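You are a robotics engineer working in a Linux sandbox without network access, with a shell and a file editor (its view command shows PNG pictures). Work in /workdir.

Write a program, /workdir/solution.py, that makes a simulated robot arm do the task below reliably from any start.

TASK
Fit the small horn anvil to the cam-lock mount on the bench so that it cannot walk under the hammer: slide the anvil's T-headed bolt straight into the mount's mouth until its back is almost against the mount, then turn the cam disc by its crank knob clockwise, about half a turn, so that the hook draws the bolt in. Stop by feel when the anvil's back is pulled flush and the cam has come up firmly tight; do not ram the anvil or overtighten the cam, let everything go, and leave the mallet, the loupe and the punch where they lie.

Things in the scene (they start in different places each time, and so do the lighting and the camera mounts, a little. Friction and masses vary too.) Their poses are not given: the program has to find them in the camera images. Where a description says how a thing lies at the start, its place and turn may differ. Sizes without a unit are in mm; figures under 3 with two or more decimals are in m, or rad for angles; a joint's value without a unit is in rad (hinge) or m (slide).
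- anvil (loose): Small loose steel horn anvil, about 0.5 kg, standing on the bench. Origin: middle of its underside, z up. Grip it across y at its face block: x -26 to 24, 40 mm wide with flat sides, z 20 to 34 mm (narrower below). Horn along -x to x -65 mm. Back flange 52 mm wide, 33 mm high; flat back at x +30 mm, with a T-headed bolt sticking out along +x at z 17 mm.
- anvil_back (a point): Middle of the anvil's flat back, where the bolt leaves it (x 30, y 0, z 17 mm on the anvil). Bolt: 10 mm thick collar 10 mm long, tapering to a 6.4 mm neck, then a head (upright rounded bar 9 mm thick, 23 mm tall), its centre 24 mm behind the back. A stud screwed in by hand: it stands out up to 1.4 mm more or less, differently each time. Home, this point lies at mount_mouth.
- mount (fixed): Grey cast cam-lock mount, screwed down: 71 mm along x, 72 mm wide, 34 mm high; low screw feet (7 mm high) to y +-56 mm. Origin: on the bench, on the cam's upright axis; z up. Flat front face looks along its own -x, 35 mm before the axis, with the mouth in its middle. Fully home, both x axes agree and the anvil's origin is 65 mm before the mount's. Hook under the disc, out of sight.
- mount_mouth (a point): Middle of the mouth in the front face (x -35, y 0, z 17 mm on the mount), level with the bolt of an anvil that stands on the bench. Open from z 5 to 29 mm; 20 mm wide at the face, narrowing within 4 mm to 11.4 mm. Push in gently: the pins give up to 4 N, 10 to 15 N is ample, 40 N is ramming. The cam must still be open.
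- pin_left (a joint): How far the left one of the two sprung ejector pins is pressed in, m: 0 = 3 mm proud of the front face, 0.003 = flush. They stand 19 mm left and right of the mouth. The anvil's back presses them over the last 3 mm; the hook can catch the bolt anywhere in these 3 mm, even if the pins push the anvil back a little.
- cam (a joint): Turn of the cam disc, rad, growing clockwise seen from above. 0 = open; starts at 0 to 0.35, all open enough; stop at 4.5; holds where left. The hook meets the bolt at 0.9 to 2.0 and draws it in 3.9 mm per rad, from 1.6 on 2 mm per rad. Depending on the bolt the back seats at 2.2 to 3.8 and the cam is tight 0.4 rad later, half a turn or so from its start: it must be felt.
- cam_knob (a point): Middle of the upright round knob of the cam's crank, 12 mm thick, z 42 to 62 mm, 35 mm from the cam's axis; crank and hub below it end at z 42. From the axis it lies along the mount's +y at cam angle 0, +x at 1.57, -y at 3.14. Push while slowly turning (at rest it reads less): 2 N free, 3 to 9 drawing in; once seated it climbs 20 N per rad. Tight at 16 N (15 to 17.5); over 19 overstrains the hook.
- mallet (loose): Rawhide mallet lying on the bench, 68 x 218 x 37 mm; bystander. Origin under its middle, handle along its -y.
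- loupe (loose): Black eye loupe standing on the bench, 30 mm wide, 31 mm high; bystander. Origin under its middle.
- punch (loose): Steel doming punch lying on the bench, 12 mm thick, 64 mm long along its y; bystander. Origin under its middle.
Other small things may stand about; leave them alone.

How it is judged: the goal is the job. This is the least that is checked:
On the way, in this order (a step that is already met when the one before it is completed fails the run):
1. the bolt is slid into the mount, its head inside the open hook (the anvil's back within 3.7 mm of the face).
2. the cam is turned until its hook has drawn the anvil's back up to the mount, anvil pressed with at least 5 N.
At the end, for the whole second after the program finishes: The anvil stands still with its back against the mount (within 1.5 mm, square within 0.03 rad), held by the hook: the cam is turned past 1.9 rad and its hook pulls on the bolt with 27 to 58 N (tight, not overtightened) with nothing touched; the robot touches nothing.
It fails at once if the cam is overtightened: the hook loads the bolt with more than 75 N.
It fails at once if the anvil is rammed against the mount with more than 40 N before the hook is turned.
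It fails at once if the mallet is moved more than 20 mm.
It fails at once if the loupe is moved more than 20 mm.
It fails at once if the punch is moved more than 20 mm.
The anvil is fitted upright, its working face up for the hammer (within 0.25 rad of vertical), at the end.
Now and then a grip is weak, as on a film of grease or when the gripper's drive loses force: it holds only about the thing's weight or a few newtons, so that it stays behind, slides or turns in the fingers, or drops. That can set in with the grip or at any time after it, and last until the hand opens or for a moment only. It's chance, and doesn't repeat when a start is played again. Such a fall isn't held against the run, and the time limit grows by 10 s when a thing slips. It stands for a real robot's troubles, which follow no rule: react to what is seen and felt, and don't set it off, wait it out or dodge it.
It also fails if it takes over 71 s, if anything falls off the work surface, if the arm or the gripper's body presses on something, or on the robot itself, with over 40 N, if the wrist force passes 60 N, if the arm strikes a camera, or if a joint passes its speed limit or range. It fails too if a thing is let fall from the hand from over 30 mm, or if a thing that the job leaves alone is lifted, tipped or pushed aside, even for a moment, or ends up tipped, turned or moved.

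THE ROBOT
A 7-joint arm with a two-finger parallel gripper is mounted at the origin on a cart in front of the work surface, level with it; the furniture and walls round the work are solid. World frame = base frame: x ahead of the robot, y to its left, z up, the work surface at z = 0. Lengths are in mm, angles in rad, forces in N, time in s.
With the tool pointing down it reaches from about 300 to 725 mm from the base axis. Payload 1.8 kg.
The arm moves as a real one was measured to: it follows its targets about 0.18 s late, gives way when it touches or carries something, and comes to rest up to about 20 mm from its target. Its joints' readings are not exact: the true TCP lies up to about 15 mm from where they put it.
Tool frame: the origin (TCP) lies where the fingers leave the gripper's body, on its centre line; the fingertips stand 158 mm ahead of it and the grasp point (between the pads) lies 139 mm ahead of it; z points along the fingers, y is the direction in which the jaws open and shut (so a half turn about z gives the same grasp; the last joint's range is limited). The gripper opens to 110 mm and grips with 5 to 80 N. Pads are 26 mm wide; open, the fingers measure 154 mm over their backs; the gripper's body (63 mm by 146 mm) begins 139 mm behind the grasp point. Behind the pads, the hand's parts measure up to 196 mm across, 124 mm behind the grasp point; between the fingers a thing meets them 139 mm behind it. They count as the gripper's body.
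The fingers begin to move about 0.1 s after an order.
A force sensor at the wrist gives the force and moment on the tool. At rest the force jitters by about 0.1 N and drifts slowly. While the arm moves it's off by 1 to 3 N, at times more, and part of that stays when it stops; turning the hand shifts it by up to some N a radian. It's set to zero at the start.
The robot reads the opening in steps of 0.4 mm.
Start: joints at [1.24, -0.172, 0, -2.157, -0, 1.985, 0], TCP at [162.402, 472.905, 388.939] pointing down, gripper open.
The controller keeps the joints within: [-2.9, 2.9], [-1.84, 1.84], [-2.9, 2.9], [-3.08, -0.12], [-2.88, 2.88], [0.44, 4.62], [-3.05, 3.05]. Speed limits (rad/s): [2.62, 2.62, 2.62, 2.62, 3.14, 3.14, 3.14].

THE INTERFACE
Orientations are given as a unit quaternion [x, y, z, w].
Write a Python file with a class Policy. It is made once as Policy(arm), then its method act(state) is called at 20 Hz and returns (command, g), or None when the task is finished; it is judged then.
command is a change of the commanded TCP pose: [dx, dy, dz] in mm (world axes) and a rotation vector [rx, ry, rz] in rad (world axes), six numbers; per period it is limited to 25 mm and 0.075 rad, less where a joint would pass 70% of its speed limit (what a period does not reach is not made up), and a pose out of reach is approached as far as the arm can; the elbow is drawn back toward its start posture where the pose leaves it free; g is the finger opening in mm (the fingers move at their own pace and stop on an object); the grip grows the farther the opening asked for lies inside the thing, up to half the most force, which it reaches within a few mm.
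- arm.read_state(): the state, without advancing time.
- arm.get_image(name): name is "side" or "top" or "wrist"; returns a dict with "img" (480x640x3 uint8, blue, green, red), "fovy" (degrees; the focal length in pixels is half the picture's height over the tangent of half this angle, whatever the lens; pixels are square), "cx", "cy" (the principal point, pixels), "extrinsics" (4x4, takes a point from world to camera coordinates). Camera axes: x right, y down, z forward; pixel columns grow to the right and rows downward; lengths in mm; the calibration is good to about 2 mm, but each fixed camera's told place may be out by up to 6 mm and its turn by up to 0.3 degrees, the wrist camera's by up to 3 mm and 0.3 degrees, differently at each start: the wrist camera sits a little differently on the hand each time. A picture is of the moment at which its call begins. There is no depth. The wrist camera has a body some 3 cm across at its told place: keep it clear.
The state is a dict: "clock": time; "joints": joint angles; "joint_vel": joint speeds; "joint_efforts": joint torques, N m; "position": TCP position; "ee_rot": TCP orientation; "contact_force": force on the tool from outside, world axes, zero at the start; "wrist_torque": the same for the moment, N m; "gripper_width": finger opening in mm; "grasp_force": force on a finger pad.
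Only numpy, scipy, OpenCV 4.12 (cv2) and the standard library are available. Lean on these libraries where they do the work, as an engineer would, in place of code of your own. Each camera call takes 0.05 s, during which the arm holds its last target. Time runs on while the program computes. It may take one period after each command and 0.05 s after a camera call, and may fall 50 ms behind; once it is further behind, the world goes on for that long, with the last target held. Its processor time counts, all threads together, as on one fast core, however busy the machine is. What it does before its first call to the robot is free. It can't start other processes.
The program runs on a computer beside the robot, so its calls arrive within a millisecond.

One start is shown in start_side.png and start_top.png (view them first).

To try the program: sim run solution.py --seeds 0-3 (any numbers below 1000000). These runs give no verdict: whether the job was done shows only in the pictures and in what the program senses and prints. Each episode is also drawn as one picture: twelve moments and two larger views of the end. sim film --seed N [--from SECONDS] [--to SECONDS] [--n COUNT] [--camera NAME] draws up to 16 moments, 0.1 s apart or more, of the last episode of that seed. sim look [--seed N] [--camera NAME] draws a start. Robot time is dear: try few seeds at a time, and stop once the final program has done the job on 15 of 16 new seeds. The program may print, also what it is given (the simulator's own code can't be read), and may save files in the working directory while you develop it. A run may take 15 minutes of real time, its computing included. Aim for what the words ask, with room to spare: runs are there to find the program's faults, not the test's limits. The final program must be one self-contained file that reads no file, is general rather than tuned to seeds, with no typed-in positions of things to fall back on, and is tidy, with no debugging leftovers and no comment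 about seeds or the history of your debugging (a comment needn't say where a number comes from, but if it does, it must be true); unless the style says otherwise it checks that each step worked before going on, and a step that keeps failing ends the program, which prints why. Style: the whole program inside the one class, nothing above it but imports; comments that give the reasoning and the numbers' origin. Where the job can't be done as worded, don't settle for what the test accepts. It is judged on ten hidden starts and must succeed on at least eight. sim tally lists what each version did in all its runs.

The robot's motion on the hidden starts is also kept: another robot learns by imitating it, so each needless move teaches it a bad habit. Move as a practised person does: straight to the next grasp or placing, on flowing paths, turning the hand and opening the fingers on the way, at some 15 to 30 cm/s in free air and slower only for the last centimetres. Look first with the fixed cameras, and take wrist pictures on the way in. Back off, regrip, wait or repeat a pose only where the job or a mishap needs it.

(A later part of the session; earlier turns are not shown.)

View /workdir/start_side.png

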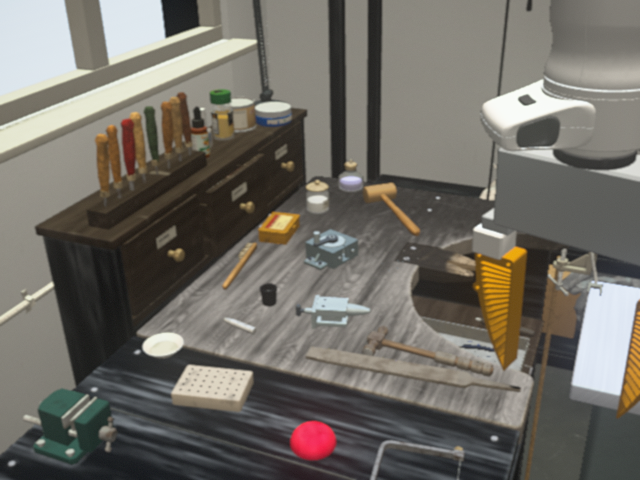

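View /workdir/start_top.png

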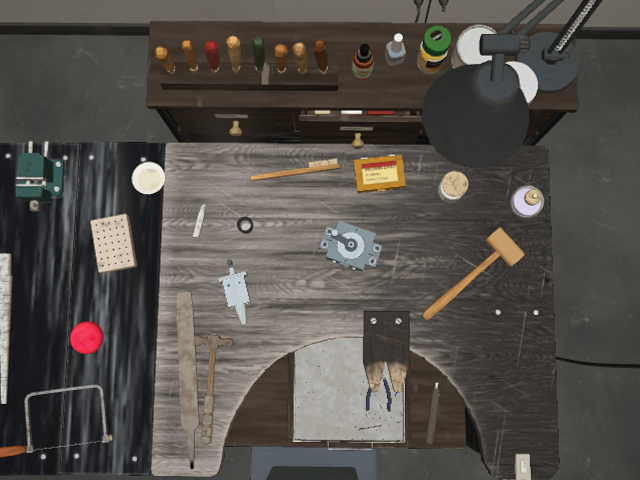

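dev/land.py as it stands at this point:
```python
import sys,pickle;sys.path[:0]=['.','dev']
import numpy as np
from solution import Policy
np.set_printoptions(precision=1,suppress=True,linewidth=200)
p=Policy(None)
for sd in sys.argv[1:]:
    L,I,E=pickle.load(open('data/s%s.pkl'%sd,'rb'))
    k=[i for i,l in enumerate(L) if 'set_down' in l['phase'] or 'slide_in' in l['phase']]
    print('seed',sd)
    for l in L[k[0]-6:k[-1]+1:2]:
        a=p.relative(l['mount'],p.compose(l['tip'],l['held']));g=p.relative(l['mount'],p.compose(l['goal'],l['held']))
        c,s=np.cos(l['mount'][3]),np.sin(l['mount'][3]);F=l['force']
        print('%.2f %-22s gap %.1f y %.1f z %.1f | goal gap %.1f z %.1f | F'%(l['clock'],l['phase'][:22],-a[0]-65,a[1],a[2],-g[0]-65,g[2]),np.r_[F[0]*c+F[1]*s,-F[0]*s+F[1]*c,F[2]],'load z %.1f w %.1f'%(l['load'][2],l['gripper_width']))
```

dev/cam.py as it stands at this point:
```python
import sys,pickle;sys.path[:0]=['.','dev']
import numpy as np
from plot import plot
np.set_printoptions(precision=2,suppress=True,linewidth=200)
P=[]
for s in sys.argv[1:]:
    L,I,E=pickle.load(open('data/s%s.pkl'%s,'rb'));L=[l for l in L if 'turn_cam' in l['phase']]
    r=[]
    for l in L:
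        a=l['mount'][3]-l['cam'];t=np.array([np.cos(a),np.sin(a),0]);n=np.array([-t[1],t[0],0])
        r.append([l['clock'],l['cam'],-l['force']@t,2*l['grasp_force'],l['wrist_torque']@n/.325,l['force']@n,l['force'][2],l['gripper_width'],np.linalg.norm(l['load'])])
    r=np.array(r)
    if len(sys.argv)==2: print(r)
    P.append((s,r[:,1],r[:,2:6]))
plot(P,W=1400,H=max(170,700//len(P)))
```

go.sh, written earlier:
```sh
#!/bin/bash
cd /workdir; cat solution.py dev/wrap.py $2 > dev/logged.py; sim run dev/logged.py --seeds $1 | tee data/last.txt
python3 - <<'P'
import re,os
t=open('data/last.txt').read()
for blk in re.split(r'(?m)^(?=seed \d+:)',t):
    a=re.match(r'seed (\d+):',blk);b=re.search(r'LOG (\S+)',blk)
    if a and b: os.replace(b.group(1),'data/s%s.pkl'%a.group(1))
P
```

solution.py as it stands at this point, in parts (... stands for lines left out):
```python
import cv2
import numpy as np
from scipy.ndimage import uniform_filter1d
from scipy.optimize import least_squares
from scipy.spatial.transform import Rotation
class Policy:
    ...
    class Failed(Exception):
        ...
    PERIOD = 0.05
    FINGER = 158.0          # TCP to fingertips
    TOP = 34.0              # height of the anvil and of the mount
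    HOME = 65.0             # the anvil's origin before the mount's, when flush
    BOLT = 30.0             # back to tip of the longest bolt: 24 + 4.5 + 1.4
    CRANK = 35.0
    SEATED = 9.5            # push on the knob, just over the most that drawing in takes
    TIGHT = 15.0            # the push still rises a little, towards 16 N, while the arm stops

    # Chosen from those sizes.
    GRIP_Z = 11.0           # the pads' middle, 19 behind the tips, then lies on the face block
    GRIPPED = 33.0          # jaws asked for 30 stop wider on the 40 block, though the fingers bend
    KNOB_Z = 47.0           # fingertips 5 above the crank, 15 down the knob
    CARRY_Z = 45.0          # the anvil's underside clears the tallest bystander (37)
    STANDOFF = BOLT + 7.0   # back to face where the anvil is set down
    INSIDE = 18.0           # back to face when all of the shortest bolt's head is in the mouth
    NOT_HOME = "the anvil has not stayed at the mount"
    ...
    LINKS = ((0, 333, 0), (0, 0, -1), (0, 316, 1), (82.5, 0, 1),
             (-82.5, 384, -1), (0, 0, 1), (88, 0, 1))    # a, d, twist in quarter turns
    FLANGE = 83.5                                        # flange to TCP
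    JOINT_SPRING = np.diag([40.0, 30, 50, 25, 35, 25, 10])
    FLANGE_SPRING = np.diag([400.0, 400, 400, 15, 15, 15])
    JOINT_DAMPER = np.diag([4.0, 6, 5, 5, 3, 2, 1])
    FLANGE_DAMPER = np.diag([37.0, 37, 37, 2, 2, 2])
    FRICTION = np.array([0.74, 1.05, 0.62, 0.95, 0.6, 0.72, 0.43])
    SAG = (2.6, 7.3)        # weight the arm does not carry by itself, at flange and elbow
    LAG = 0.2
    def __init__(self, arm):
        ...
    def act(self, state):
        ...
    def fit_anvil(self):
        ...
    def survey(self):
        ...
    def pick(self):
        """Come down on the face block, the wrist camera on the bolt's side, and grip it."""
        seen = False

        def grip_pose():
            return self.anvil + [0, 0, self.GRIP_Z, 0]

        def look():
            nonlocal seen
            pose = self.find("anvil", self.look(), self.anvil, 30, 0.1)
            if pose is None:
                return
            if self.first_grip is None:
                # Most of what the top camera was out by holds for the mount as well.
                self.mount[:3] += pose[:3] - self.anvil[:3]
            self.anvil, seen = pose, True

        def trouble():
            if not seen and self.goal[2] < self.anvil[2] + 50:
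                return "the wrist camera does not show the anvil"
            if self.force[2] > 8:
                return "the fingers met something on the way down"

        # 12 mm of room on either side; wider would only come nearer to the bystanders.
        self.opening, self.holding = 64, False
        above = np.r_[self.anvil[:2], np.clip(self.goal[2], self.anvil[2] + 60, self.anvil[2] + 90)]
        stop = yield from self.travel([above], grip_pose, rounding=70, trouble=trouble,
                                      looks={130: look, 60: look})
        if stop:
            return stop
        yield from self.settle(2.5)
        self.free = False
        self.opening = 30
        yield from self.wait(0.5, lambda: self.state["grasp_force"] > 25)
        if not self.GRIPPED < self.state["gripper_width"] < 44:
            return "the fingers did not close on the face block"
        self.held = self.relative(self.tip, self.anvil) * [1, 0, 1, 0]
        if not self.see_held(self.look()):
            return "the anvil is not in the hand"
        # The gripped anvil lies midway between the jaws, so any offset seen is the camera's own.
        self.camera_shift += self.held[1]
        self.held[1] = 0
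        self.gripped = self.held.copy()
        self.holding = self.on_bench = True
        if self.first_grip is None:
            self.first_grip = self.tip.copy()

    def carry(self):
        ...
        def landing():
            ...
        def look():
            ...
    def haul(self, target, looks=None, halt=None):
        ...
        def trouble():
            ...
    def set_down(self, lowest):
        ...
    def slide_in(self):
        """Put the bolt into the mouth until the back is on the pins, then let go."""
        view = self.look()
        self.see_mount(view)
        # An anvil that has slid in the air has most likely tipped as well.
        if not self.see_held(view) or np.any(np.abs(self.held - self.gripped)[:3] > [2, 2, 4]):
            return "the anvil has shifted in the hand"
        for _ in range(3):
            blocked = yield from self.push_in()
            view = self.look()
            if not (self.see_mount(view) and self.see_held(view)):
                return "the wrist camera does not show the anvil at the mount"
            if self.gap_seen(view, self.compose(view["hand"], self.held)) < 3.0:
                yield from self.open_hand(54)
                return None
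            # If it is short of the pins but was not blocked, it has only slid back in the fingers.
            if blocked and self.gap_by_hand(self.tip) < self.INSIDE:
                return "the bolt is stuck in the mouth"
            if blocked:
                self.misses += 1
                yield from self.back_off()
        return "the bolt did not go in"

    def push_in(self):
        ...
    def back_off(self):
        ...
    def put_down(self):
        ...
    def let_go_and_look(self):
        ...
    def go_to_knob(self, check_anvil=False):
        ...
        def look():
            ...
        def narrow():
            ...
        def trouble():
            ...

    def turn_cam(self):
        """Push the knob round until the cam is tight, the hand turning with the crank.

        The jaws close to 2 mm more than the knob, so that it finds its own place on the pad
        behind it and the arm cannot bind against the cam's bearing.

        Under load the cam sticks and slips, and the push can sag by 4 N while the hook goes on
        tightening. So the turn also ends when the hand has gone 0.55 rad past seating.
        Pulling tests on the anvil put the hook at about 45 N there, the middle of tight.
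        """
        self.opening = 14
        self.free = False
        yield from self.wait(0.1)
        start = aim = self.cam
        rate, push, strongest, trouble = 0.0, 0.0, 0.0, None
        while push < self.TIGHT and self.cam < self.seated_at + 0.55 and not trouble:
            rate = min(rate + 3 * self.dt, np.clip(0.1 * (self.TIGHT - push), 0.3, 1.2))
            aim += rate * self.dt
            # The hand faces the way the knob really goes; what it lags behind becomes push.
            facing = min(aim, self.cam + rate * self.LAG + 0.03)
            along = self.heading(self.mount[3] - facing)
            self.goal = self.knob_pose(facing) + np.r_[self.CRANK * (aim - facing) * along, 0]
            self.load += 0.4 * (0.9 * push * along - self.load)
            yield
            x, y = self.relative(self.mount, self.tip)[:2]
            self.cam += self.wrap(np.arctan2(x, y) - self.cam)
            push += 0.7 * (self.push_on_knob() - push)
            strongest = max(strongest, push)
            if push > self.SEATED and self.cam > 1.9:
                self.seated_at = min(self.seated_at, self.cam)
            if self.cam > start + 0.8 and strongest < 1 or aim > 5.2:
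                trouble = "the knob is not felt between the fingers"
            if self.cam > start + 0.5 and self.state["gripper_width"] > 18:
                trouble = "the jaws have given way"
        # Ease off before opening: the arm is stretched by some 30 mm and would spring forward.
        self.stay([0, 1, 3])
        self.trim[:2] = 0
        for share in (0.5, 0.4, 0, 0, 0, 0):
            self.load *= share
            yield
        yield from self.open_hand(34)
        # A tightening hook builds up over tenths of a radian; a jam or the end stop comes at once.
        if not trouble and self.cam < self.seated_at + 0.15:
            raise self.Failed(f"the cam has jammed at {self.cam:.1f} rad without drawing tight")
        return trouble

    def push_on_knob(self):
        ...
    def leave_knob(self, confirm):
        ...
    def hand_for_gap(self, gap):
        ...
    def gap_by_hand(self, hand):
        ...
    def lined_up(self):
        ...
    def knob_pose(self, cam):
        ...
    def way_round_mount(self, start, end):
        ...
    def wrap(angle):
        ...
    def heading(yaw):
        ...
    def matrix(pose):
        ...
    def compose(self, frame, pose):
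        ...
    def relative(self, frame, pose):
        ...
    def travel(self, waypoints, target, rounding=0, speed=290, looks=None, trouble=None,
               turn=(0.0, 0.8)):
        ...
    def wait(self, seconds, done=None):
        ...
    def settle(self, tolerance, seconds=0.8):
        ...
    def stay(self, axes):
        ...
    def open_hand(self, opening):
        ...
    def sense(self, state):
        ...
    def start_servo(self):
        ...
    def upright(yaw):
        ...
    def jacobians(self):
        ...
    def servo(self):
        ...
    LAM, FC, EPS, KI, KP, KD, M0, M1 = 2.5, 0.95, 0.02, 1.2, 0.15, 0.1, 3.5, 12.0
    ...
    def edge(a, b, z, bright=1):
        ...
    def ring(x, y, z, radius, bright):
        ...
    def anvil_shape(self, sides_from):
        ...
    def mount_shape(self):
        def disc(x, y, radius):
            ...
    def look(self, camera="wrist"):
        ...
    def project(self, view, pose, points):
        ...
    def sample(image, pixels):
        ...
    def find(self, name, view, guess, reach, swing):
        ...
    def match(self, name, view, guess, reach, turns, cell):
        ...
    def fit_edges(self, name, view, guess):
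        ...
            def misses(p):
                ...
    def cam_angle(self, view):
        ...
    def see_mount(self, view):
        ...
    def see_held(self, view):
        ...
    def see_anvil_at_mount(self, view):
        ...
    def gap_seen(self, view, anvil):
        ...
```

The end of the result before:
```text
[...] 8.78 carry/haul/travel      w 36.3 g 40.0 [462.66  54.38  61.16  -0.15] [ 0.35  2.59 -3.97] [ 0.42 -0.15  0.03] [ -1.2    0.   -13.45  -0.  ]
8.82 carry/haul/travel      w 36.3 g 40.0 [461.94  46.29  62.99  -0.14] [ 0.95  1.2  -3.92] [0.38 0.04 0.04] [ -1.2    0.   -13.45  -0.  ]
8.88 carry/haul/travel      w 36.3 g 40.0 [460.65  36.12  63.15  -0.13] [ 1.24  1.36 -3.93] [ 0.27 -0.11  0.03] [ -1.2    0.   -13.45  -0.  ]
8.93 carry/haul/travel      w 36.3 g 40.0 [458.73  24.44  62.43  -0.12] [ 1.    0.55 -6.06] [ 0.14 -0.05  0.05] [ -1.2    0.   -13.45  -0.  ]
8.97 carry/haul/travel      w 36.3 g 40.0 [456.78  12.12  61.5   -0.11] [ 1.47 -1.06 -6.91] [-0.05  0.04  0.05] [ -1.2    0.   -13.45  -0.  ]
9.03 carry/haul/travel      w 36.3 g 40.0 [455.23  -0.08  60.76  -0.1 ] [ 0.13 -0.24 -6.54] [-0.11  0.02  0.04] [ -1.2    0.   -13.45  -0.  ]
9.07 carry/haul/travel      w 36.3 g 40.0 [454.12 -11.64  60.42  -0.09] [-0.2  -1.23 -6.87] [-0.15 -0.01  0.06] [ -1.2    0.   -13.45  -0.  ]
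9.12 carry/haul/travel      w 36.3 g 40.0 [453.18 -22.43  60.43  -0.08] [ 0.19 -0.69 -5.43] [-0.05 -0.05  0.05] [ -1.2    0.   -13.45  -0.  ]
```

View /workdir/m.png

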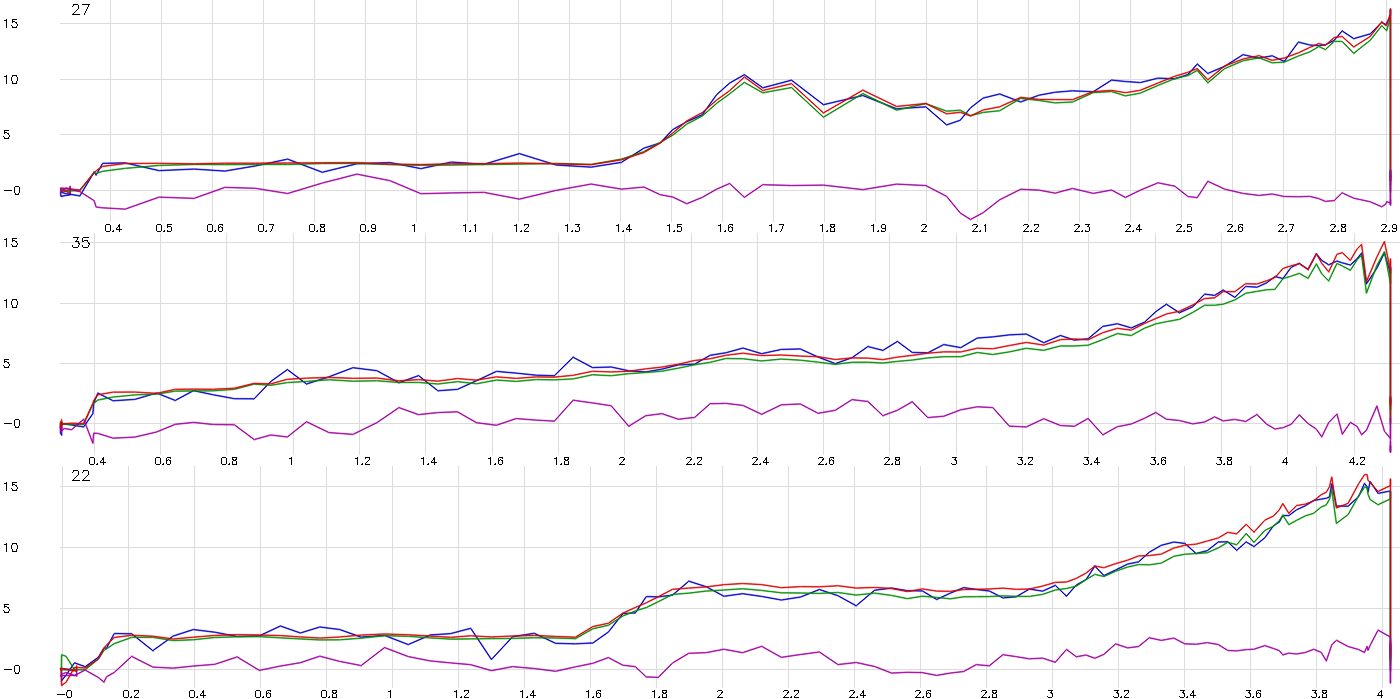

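```bash
cd /workdir && python3 - <<'P'
s=open('solution.py').read()
def rep(a,b):
    global s
    assert s.count(a)==1,(s.count(a),a)
    s=s.replace(a,b)
def block(a,b,new):
    global s
    i=s.index(a);j=s.index(b,i);s=s[:i]+new+s[j:]
rep('TIGHT = 15.0 ','TIGHT = 15.5 ')
rep('''        # An anvil that has slid in the air has most likely tipped as well.
        if not self.see_held(view) or np.any(np.abs(self.held - self.gripped)[:3] > [2, 2, 4]):
''','''        if not self.see_held(view):
''')
rep('''        self.gripped = self.held.copy()
''','')
rep('''        Under load the cam sticks and slips, and the push can sag by 4 N while the hook goes on
        tightening. So the turn also ends when the hand has gone 0.55 rad past seating.
        Pulling tests on the anvil put the hook at about 45 N there, the middle of tight.
''','''        Under load the cam sticks and slips, and the push can sag by 4 N while the hook goes on
        tightening. So once the push has passed 13 N, the turn also ends 0.55 rad past seating:
        the 0.4 rad that make it tight, and 0.15 for the give in fingers and arm.
''')
rep('''        while push < self.TIGHT and self.cam < self.seated_at + 0.55 and not trouble:
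''','''        while not (trouble or push >= self.TIGHT or strongest > 13 and self.cam > self.seated_at + 0.55):
''')
rep('''                self.seated_at = min(self.seated_at, self.cam)
''','''                self.seated_at = min(self.seated_at, self.cam)
            elif push < self.SEATED - 1.5 and self.seated_at < self.cam > start + 0.2:
                self.seated_at = np.inf     # that was only a hard spot in drawing in
''')
rep('''        # A tightening hook builds up over tenths of a radian; a jam or the end stop comes at once.
''','''        # A tightening hook builds up over tenths of a radian; a jam or the end stop comes at once.
''')
open('solution.py','w').write(s)
P
cat > dev/inj_drop.py <<'P'
def INJECT(s,r):
    ph=s.L[-1]['phase']
    if 'carry' in ph and not hasattr(s,'t0'): s.t0=s.clock
    if hasattr(s,'t0') and 1.05<s.clock-s.t0<1.3 : return r[0],46
    return r
P
cat > dev/inj_weak.py <<'P'
def INJECT(s,r):
    ph=s.L[-1]['phase']
    if 'carry' in ph and not hasattr(s,'t0'): s.t0=s.clock
    if hasattr(s,'t0') and not hasattr(s,'over'):
        if r[1]>40: s.over=1
        elif s.clock-s.t0>.8: return r[0],39.6
    if 'turn_cam' in ph and s.cam>2.0 and not hasattr(s,'t1'): s.t1=s.clock
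    if hasattr(s,'t1') and s.clock-s.t1<.6 and r[1]<20: return r[0],24
    return r
P
dev/go.sh 33; dev/go.sh 2,3 dev/inj_drop.py;  dev/go.sh 4 dev/inj_weak.py
```

```text
seed 33: ran (15.92 s, 0.38 s of it while the program computed)
  peaks (forces smoothed over 0.04 s; joint_speed as a share of its limit): {'wrist_N': 16.35, 'joint_speed': 0.45}
  printed:
    6.67 gap 1.89  yaw -0.005 cam 0.10
    7.17 gap 1.65  yaw 0.001 cam 0.08
    14.53 gap -0.07  yaw 0.001 cam 3.70
    seat 3.29 peak 16.7 LOG data/r_1799220817121.pkl t=14.5
seed 33 drawn, picture: /workdir/pics/film_22_33.png
1 run
seed 2: ran (19.01 s, 0.31 s of it while the program computed)
  peaks (forces smoothed over 0.04 s; joint_speed as a share of its limit): {'wrist_N': 14.62, 'joint_speed': 0.43}
  printed:
    Taking a new grip: the anvil has left the hand
    9.71 gap 1.07  yaw -0.002 cam 0.16
    10.21 gap 0.73  yaw -0.000 cam 0.24
    17.61 gap 0.04  yaw -0.003 cam 4.30
    seat 3.74 peak 14.4 LOG data/r_1799220854943.pkl t=17.6
seed 3: ran (16.09 s, 0.29 s of it while the program computed)
  peaks (forces smoothed over 0.04 s; joint_speed as a share of its limit): {'wrist_N': 14.77, 'joint_speed': 0.42}
  printed:
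    6.24 gap 11.42  yaw -0.008 cam 0.16
    7.19 gap 1.85  yaw 0.003 cam 0.16
    7.69 gap 1.47  yaw 0.005 cam 0.22
    14.69 gap -0.20  yaw 0.000 cam 3.36
    seat 2.91 peak 15.2 LOG data/r_1799220848036.pkl t=14.7
seed 2 drawn, picture: /workdir/pics/film_24_2.png
seed 3 drawn, picture: /workdir/pics/film_24_3.png
2 run
seed 4: ran (21.96 s, 0.31 s of it while the program computed)
  peaks (forces smoothed over 0.04 s; joint_speed as a share of its limit): {'wrist_N': 16.88, 'joint_speed': 0.45}
  printed:
    Taking a new grip: the anvil has left the hand
    10.56 gap 1.67  yaw 0.001 cam 0.30
    11.06 gap 1.34  yaw -0.004 cam 0.30
    Going back to the knob: the jaws have given way
    20.56 gap -0.23  yaw -0.001 cam 3.72
    seat 3.40 peak 17.1 LOG data/r_1799220888583.pkl t=20.6
seed 4 drawn, picture: /workdir/pics/film_25_4.png
1 run
```

```bash
cd /workdir && python3 dev/land.py 3 | cut -c1-130; python3 dev/show.py 3 | head -50; cp m2.png m3.png; python3 dev/show.py 4 | grep -v '^  '; python3 dev/cam.py 33 2 3 4
```

View /workdir/m.png

View /workdir/m3.png

```text
seed 3
4.39 carry/haul/travel      gap 38.9 y 4.4 z 42.2 | goal gap 37.0 z 16.0 | F [ 0.3 -1.8 -4.2] load z 5.3 w 37.8
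4.49 carry/haul/travel      gap 35.3 y -1.7 z 33.4 | goal gap 37.0 z 7.6 | F [ 0.3 -0.4 -4.4] load z 5.2 w 37.8
4.59 carry/haul/travel      gap 34.7 y -1.8 z 19.0 | goal gap 37.0 z 3.3 | F [ 0.9  0.4 -6.1] load z 5.2 w 37.8
4.69 carry/set_down         gap 37.7 y -2.1 z 6.9 | goal gap 37.0 z 1.8 | F [-0.6  0.3 -7.5] load z 5.5 w 37.8
4.84 slide_in/push_in       gap 32.7 y 0.0 z 0.4 | goal gap 34.4 z -0.8 | F [-0.6  1.  -1.1] load z 2.8 w 45.7
4.94 slide_in/push_in       gap 31.0 y 0.2 z 2.3 | goal gap 30.8 z -0.8 | F [-0.4  0.2 -0.2] load z 3.4 w 46.1
5.04 slide_in/push_in       gap 31.4 y -1.1 z 2.4 | goal gap 26.5 z -0.8 | F [-2.3 -0.8  0.7] load z 3.7 w 37.4
5.14 slide_in/push_in       gap 31.2 y -1.1 z 2.5 | goal gap 22.1 z -0.8 | F [-3.7 -1.2  1.1] load z 4.4 w 37.4
5.24 slide_in/push_in       gap 28.4 y -1.2 z 3.1 | goal gap 17.6 z -0.8 | F [-4.2 -0.4 -0.1] load z 4.8 w 37.0
5.34 slide_in/push_in       gap 23.4 y -0.7 z 3.3 | goal gap 13.7 z -0.8 | F [-3.5 -0.3 -1.3] load z 5.0 w 37.4
5.44 slide_in/push_in       gap 18.4 y 0.1 z 3.4 | goal gap 10.5 z -0.8 | F [-3.   0.  -1.3] load z 5.3 w 37.4
5.54 slide_in/push_in       gap 13.8 y 0.6 z 3.9 | goal gap 8.1 z -0.8 | F [-2.8  0.3 -2.3] load z 5.4 w 37.4
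5.64 slide_in/push_in       gap 10.1 y 0.8 z 4.6 | goal gap 6.2 z -0.8 | F [-3.6 -0.4 -1.2] load z 5.6 w 37.0
5.74 slide_in/push_in       gap 8.9 y 0.7 z 4.8 | goal gap 4.6 z -0.8 | F [-4.   0.1 -1.3] load z 5.9 w 37.0
5.84 slide_in/push_in       gap 6.2 y 0.6 z 5.2 | goal gap 3.2 z -0.8 | F [-4.  -0.5 -1.7] load z 6.1 w 37.0
5.94 slide_in/push_in       gap 3.7 y 0.6 z 5.7 | goal gap 1.8 z -0.8 | F [-3.5  0.1 -1.7] load z 6.3 w 37.0
6.04 slide_in/push_in       gap 2.5 y 0.6 z 6.0 | goal gap 0.4 z -0.8 | F [-4.4 -0.2 -1.1] load z 6.5 w 36.7
6.14 slide_in/push_in       gap 1.5 y 0.5 z 6.3 | goal gap 1.5 z -0.8 | F [-4.6 -0.4 -1.4] load z 6.7 w 36.7
6.29 slide_in/push_in       gap 11.4 y 1.3 z -1.4 | goal gap 10.6 z -8.9 | F [-2.4 -0.6 -0.2] load z 2.9 w 36.3
6.39 slide_in/push_in       gap 11.6 y 1.2 z -1.7 | goal gap 8.3 z -8.9 | F [-2.5  0.   1.5] load z 3.6 w 36.3
6.49 slide_in/push_in       gap 11.7 y 1.2 z -2.4 | goal gap 6.4 z -8.9 | F [-4.   0.1  1.6] load z 4.3 w 36.7
6.59 slide_in/push_in       gap 11.4 y 1.1 z -2.5 | goal gap 4.9 z -8.9 | F [-5.3  0.5  1.1] load z 5.0 w 36.7
6.69 slide_in/push_in       gap 10.2 y 0.8 z -2.5 | goal gap 3.5 z -8.9 | F [-6.   0.5  0.4] load z 5.7 w 37.0
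6.79 slide_in/push_in       gap 7.6 y 0.4 z -2.1 | goal gap 2.0 z -8.9 | F [-3.9  0.2 -2.1] load z 5.9 w 36.7
6.89 slide_in/push_in       gap 3.8 y 0.4 z -1.4 | goal gap 0.6 z -8.9 | F [-3.3 -0.2 -2.1] load z 6.0 w 36.3
6.99 slide_in/push_in       gap 2.1 y 0.3 z -1.2 | goal gap -0.8 z -8.9 | F [-5.5 -0.5  0.3] load z 6.6 w 33.3
7.09 slide_in/push_in       gap 2.0 y 0.2 z -1.1 | goal gap 2.0 z -8.9 | F [-5.7 -0.5 -1.3] load z 6.8 w 32.1
7.24 slide_in/open_hand/wai gap 2.1 y 0.5 z -1.5 | goal gap 2.7 z -9.1 | F [-3.9 -0.8  0.6] load z 6.8 w 32.1
7.34 slide_in/open_hand/wai gap 2.1 y 0.7 z -1.5 | goal gap 2.7 z -9.1 | F [-4.   0.1 -0.1] load z 6.8 w 41.6
0.39 pick/travel [162.18 472.24 226.4    1.24] held [0. 0. 0. 0.]
3.14 pick/settle/wait [542.86  75.17  23.58  -0.45] held [0. 0. 0. 0.]
3.24 pick/wait [541.76  74.79  19.57  -0.45] held [0. 0. 0. 0.]
3.54 carry/haul/travel [540.86  76.79  18.17  -0.45] held [ -0.99   0.   -11.68  -0.  ]
4.69 carry/set_down [552.05   2.19  28.13  -0.25] held [ -1.14  -0.05 -12.     0.  ]
4.79 slide_in/push_in [554.59   3.22  24.92  -0.25] held [ -1.35  -0.17 -17.04  -0.01]
7.19 slide_in/open_hand/wait [598.56  -7.84  32.8   -0.24] held [-12.82   0.32 -25.86  -0.01]
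7.39 go_to_knob/travel [598.32  -7.05  32.65  -0.23] held [-12.82   0.32 -25.86  -0.01]
8.99 go_to_knob/settle/wait [665.48   9.32  62.39   1.11] held [-12.82   0.32 -25.86  -0.01]
9.04 turn_cam/wait [664.87   9.56  58.28   1.1 ] held [-12.82   0.32 -25.86  -0.01]
9.14 turn_cam [663.58   9.69  54.47   1.1 ] held [-12.82   0.32 -25.86  -0.01]
13.79 turn_cam/open_hand/wait [631.88 -52.05  55.63  -2.18] held [-12.82   0.32 -25.86  -0.01]
13.99 leave_knob/travel [631.56 -50.71  55.09  -2.17] held [-12.82   0.32 -25.86  -0.01]
14.49 leave_knob/wait [631.38 -50.48  83.4   -2.16] held [-12.82   0.32 -25.86  -0.01]
14.69  [631.19 -50.73  89.51  -2.17] held [-12.82   0.32 -25.86  -0.01]
  2.34 im1 anvil [535.75  80.81   7.91] -0.454 share 0.00 moved [2.34 2.52 7.91]
  2.34 im1 anvil [541.65  77.91   7.95] -0.457 share 1.00 moved [0.19 0.29 7.95]
  2.64 im2 anvil [541.03  76.63   7.18] -0.454 share 1.00 moved [-0.62 -1.28 -0.77]
  3.54 im3 held [540.04  77.54   6.51] -0.454 share 1.00 moved [-1.01  0.87 -0.68]
  3.94 im4 held [540.52  76.51  24.01] -0.426 share 1.00 moved [-0.04  0.12 -0.28]
  3.94 im4 mount [651.21 -19.94   9.4 ] -0.249 share 0.96 moved [-1.41 -0.66  2.22]
  4.29 im5 held [548.96  35.05  53.91] -0.314 share 1.00 moved [-0.11 -0.12 -0.04]
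  4.29 im5 mount [650.91 -21.06   9.27] -0.251 share 0.90 moved [-0.3  -1.11 -0.14]
  4.79 im6 mount [650.42 -20.58   8.76] -0.249 share 0.91 moved [-0.49  0.48 -0.51]
  4.79 im6 held [550.83   2.83   7.98] -0.254 share 1.00 moved [-0.23 -0.06 -5.04]
  6.24 im7 mount [650.66 -21.43   8.54] -0.251 share 0.95 moved [ 0.25 -0.85 -0.22]
  6.24 im7 held [577.31  -1.53 -23.5 ] -0.256 share 0.18 moved [ -9.72   2.43 -38.86]
  6.24 im7 held [576.57  -0.96   7.  ] -0.260 share 1.00 moved [-4.65  1.51 -8.36]
  7.19 im8 mount [650.73 -21.67   8.25] -0.252 share 0.95 moved [ 0.07 -0.24 -0.29]
  7.19 im8 held [585.78  -4.43   7.03] -0.248 share 1.00 moved [-0.56  0.25 -0.46]
  7.69 im9 mount [650.38 -21.58   8.31] -0.251 share 0.80 moved [-0.35  0.09  0.06]
  7.69 im9 anvil [585.54  -4.41   6.26] -0.246 share 1.00 moved [-0.92  0.75 -2.06]
  14.69 im10 mount [648.84 -24.72   9.11] -0.250 share 0.93 moved [-1.54 -3.13  0.8 ]
  14.69 im10 anvil [586.47  -7.49   6.43] -0.250 share 1.00 moved [ 1.59  0.9  -2.68]
0.41 pick/travel [162.18 472.24 226.4    1.24] held [0. 0. 0. 0.]
3.16 pick/settle/wait [637.94 182.17  24.07  -0.56] held [0. 0. 0. 0.]
3.26 pick/wait [636.77 182.99  20.35  -0.56] held [0. 0. 0. 0.]
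3.56 carry/haul/travel [638.22 183.4   19.88  -0.55] held [ -2.14   0.   -15.01  -0.  ]
4.86 let_go_and_look/open_hand/wait [585.29  15.92  73.11  -0.36] held [ -2.14   0.   -15.01  -0.  ]
5.06 let_go_and_look/travel [570.51 -19.28  72.03  -0.33] held [ -2.14   0.   -15.01  -0.  ]
5.61 let_go_and_look/wait [584.49  12.01  84.05  -0.33] held [ -2.14   0.   -15.01  -0.  ]
5.81 let_go_and_look [585.67  17.3   86.67  -0.33] held [ -2.14   0.   -15.01  -0.  ]
5.86 pick/travel [585.67  17.06  86.67  -0.33] held [ -2.14   0.   -15.01  -0.  ]
6.61 pick/settle/wait [585.25  27.54  21.21  -0.38] held [ -2.14   0.   -15.01  -0.  ]
6.71 pick/wait [585.31  27.86  17.55  -0.38] held [ -2.14   0.   -15.01  -0.  ]
7.01 carry/haul/travel [584.91  28.94  16.47  -0.38] held [ -0.73   0.   -12.46  -0.  ]
8.41 carry/set_down [537.47 -87.29  21.96  -0.3 ] held [ -0.72  -0.12 -12.69  -0.  ]
8.91 slide_in/push_in [538.98 -86.59  16.3   -0.3 ] held [ -0.71   0.   -12.28  -0.  ]
10.56 slide_in/open_hand/wait [572.9  -95.87  16.72  -0.29] held [ -0.65  -0.15 -12.18   0.  ]
10.76 go_to_knob/travel [573.09 -95.32  17.18  -0.29] held [ -0.65  -0.15 -12.18   0.  ]
12.31 go_to_knob/settle/wait [654.08 -85.85  58.98   0.99] held [ -0.65  -0.15 -12.18   0.  ]
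12.36 turn_cam/wait [653.7  -85.57  54.94   0.99] held [ -0.65  -0.15 -12.18   0.  ]
12.46 turn_cam [652.26 -85.28  51.22   0.99] held [ -0.65  -0.15 -12.18   0.  ]
14.76 turn_cam/open_hand/wait [ 654.28 -140.77   52.34   -0.96] held [ -0.65  -0.15 -12.18   0.  ]
14.91 leave_knob/travel [ 654.15 -142.05   52.02   -0.96] held [ -0.65  -0.15 -12.18   0.  ]
15.41 leave_knob/wait [ 657.79 -142.29   79.66   -0.95] held [ -0.65  -0.15 -12.18   0.  ]
15.61 go_to_knob/travel [ 657.08 -142.05   86.07   -0.95] held [ -0.65  -0.15 -12.18   0.  ]
16.06 go_to_knob/settle/wait [ 658.11 -144.1    57.7    -0.81] held [ -0.65  -0.15 -12.18   0.  ]
16.11 turn_cam/wait [ 657.35 -144.17   53.8    -0.81] held [ -0.65  -0.15 -12.18   0.  ]
16.21 turn_cam [ 657.35 -144.97   51.03   -0.8 ] held [ -0.65  -0.15 -12.18   0.  ]
19.66 turn_cam/open_hand/wait [ 605.78 -137.35   51.32   -2.75] held [ -0.65  -0.15 -12.18   0.  ]
19.86 leave_knob/travel [ 604.16 -135.19   50.5    -2.75] held [ -0.65  -0.15 -12.18   0.  ]
20.36 leave_knob/wait [ 604.42 -134.12   79.86   -2.74] held [ -0.65  -0.15 -12.18   0.  ]
20.56  [ 604.06 -133.91   85.84   -2.74] held [ -0.65  -0.15 -12.18   0.  ]
```

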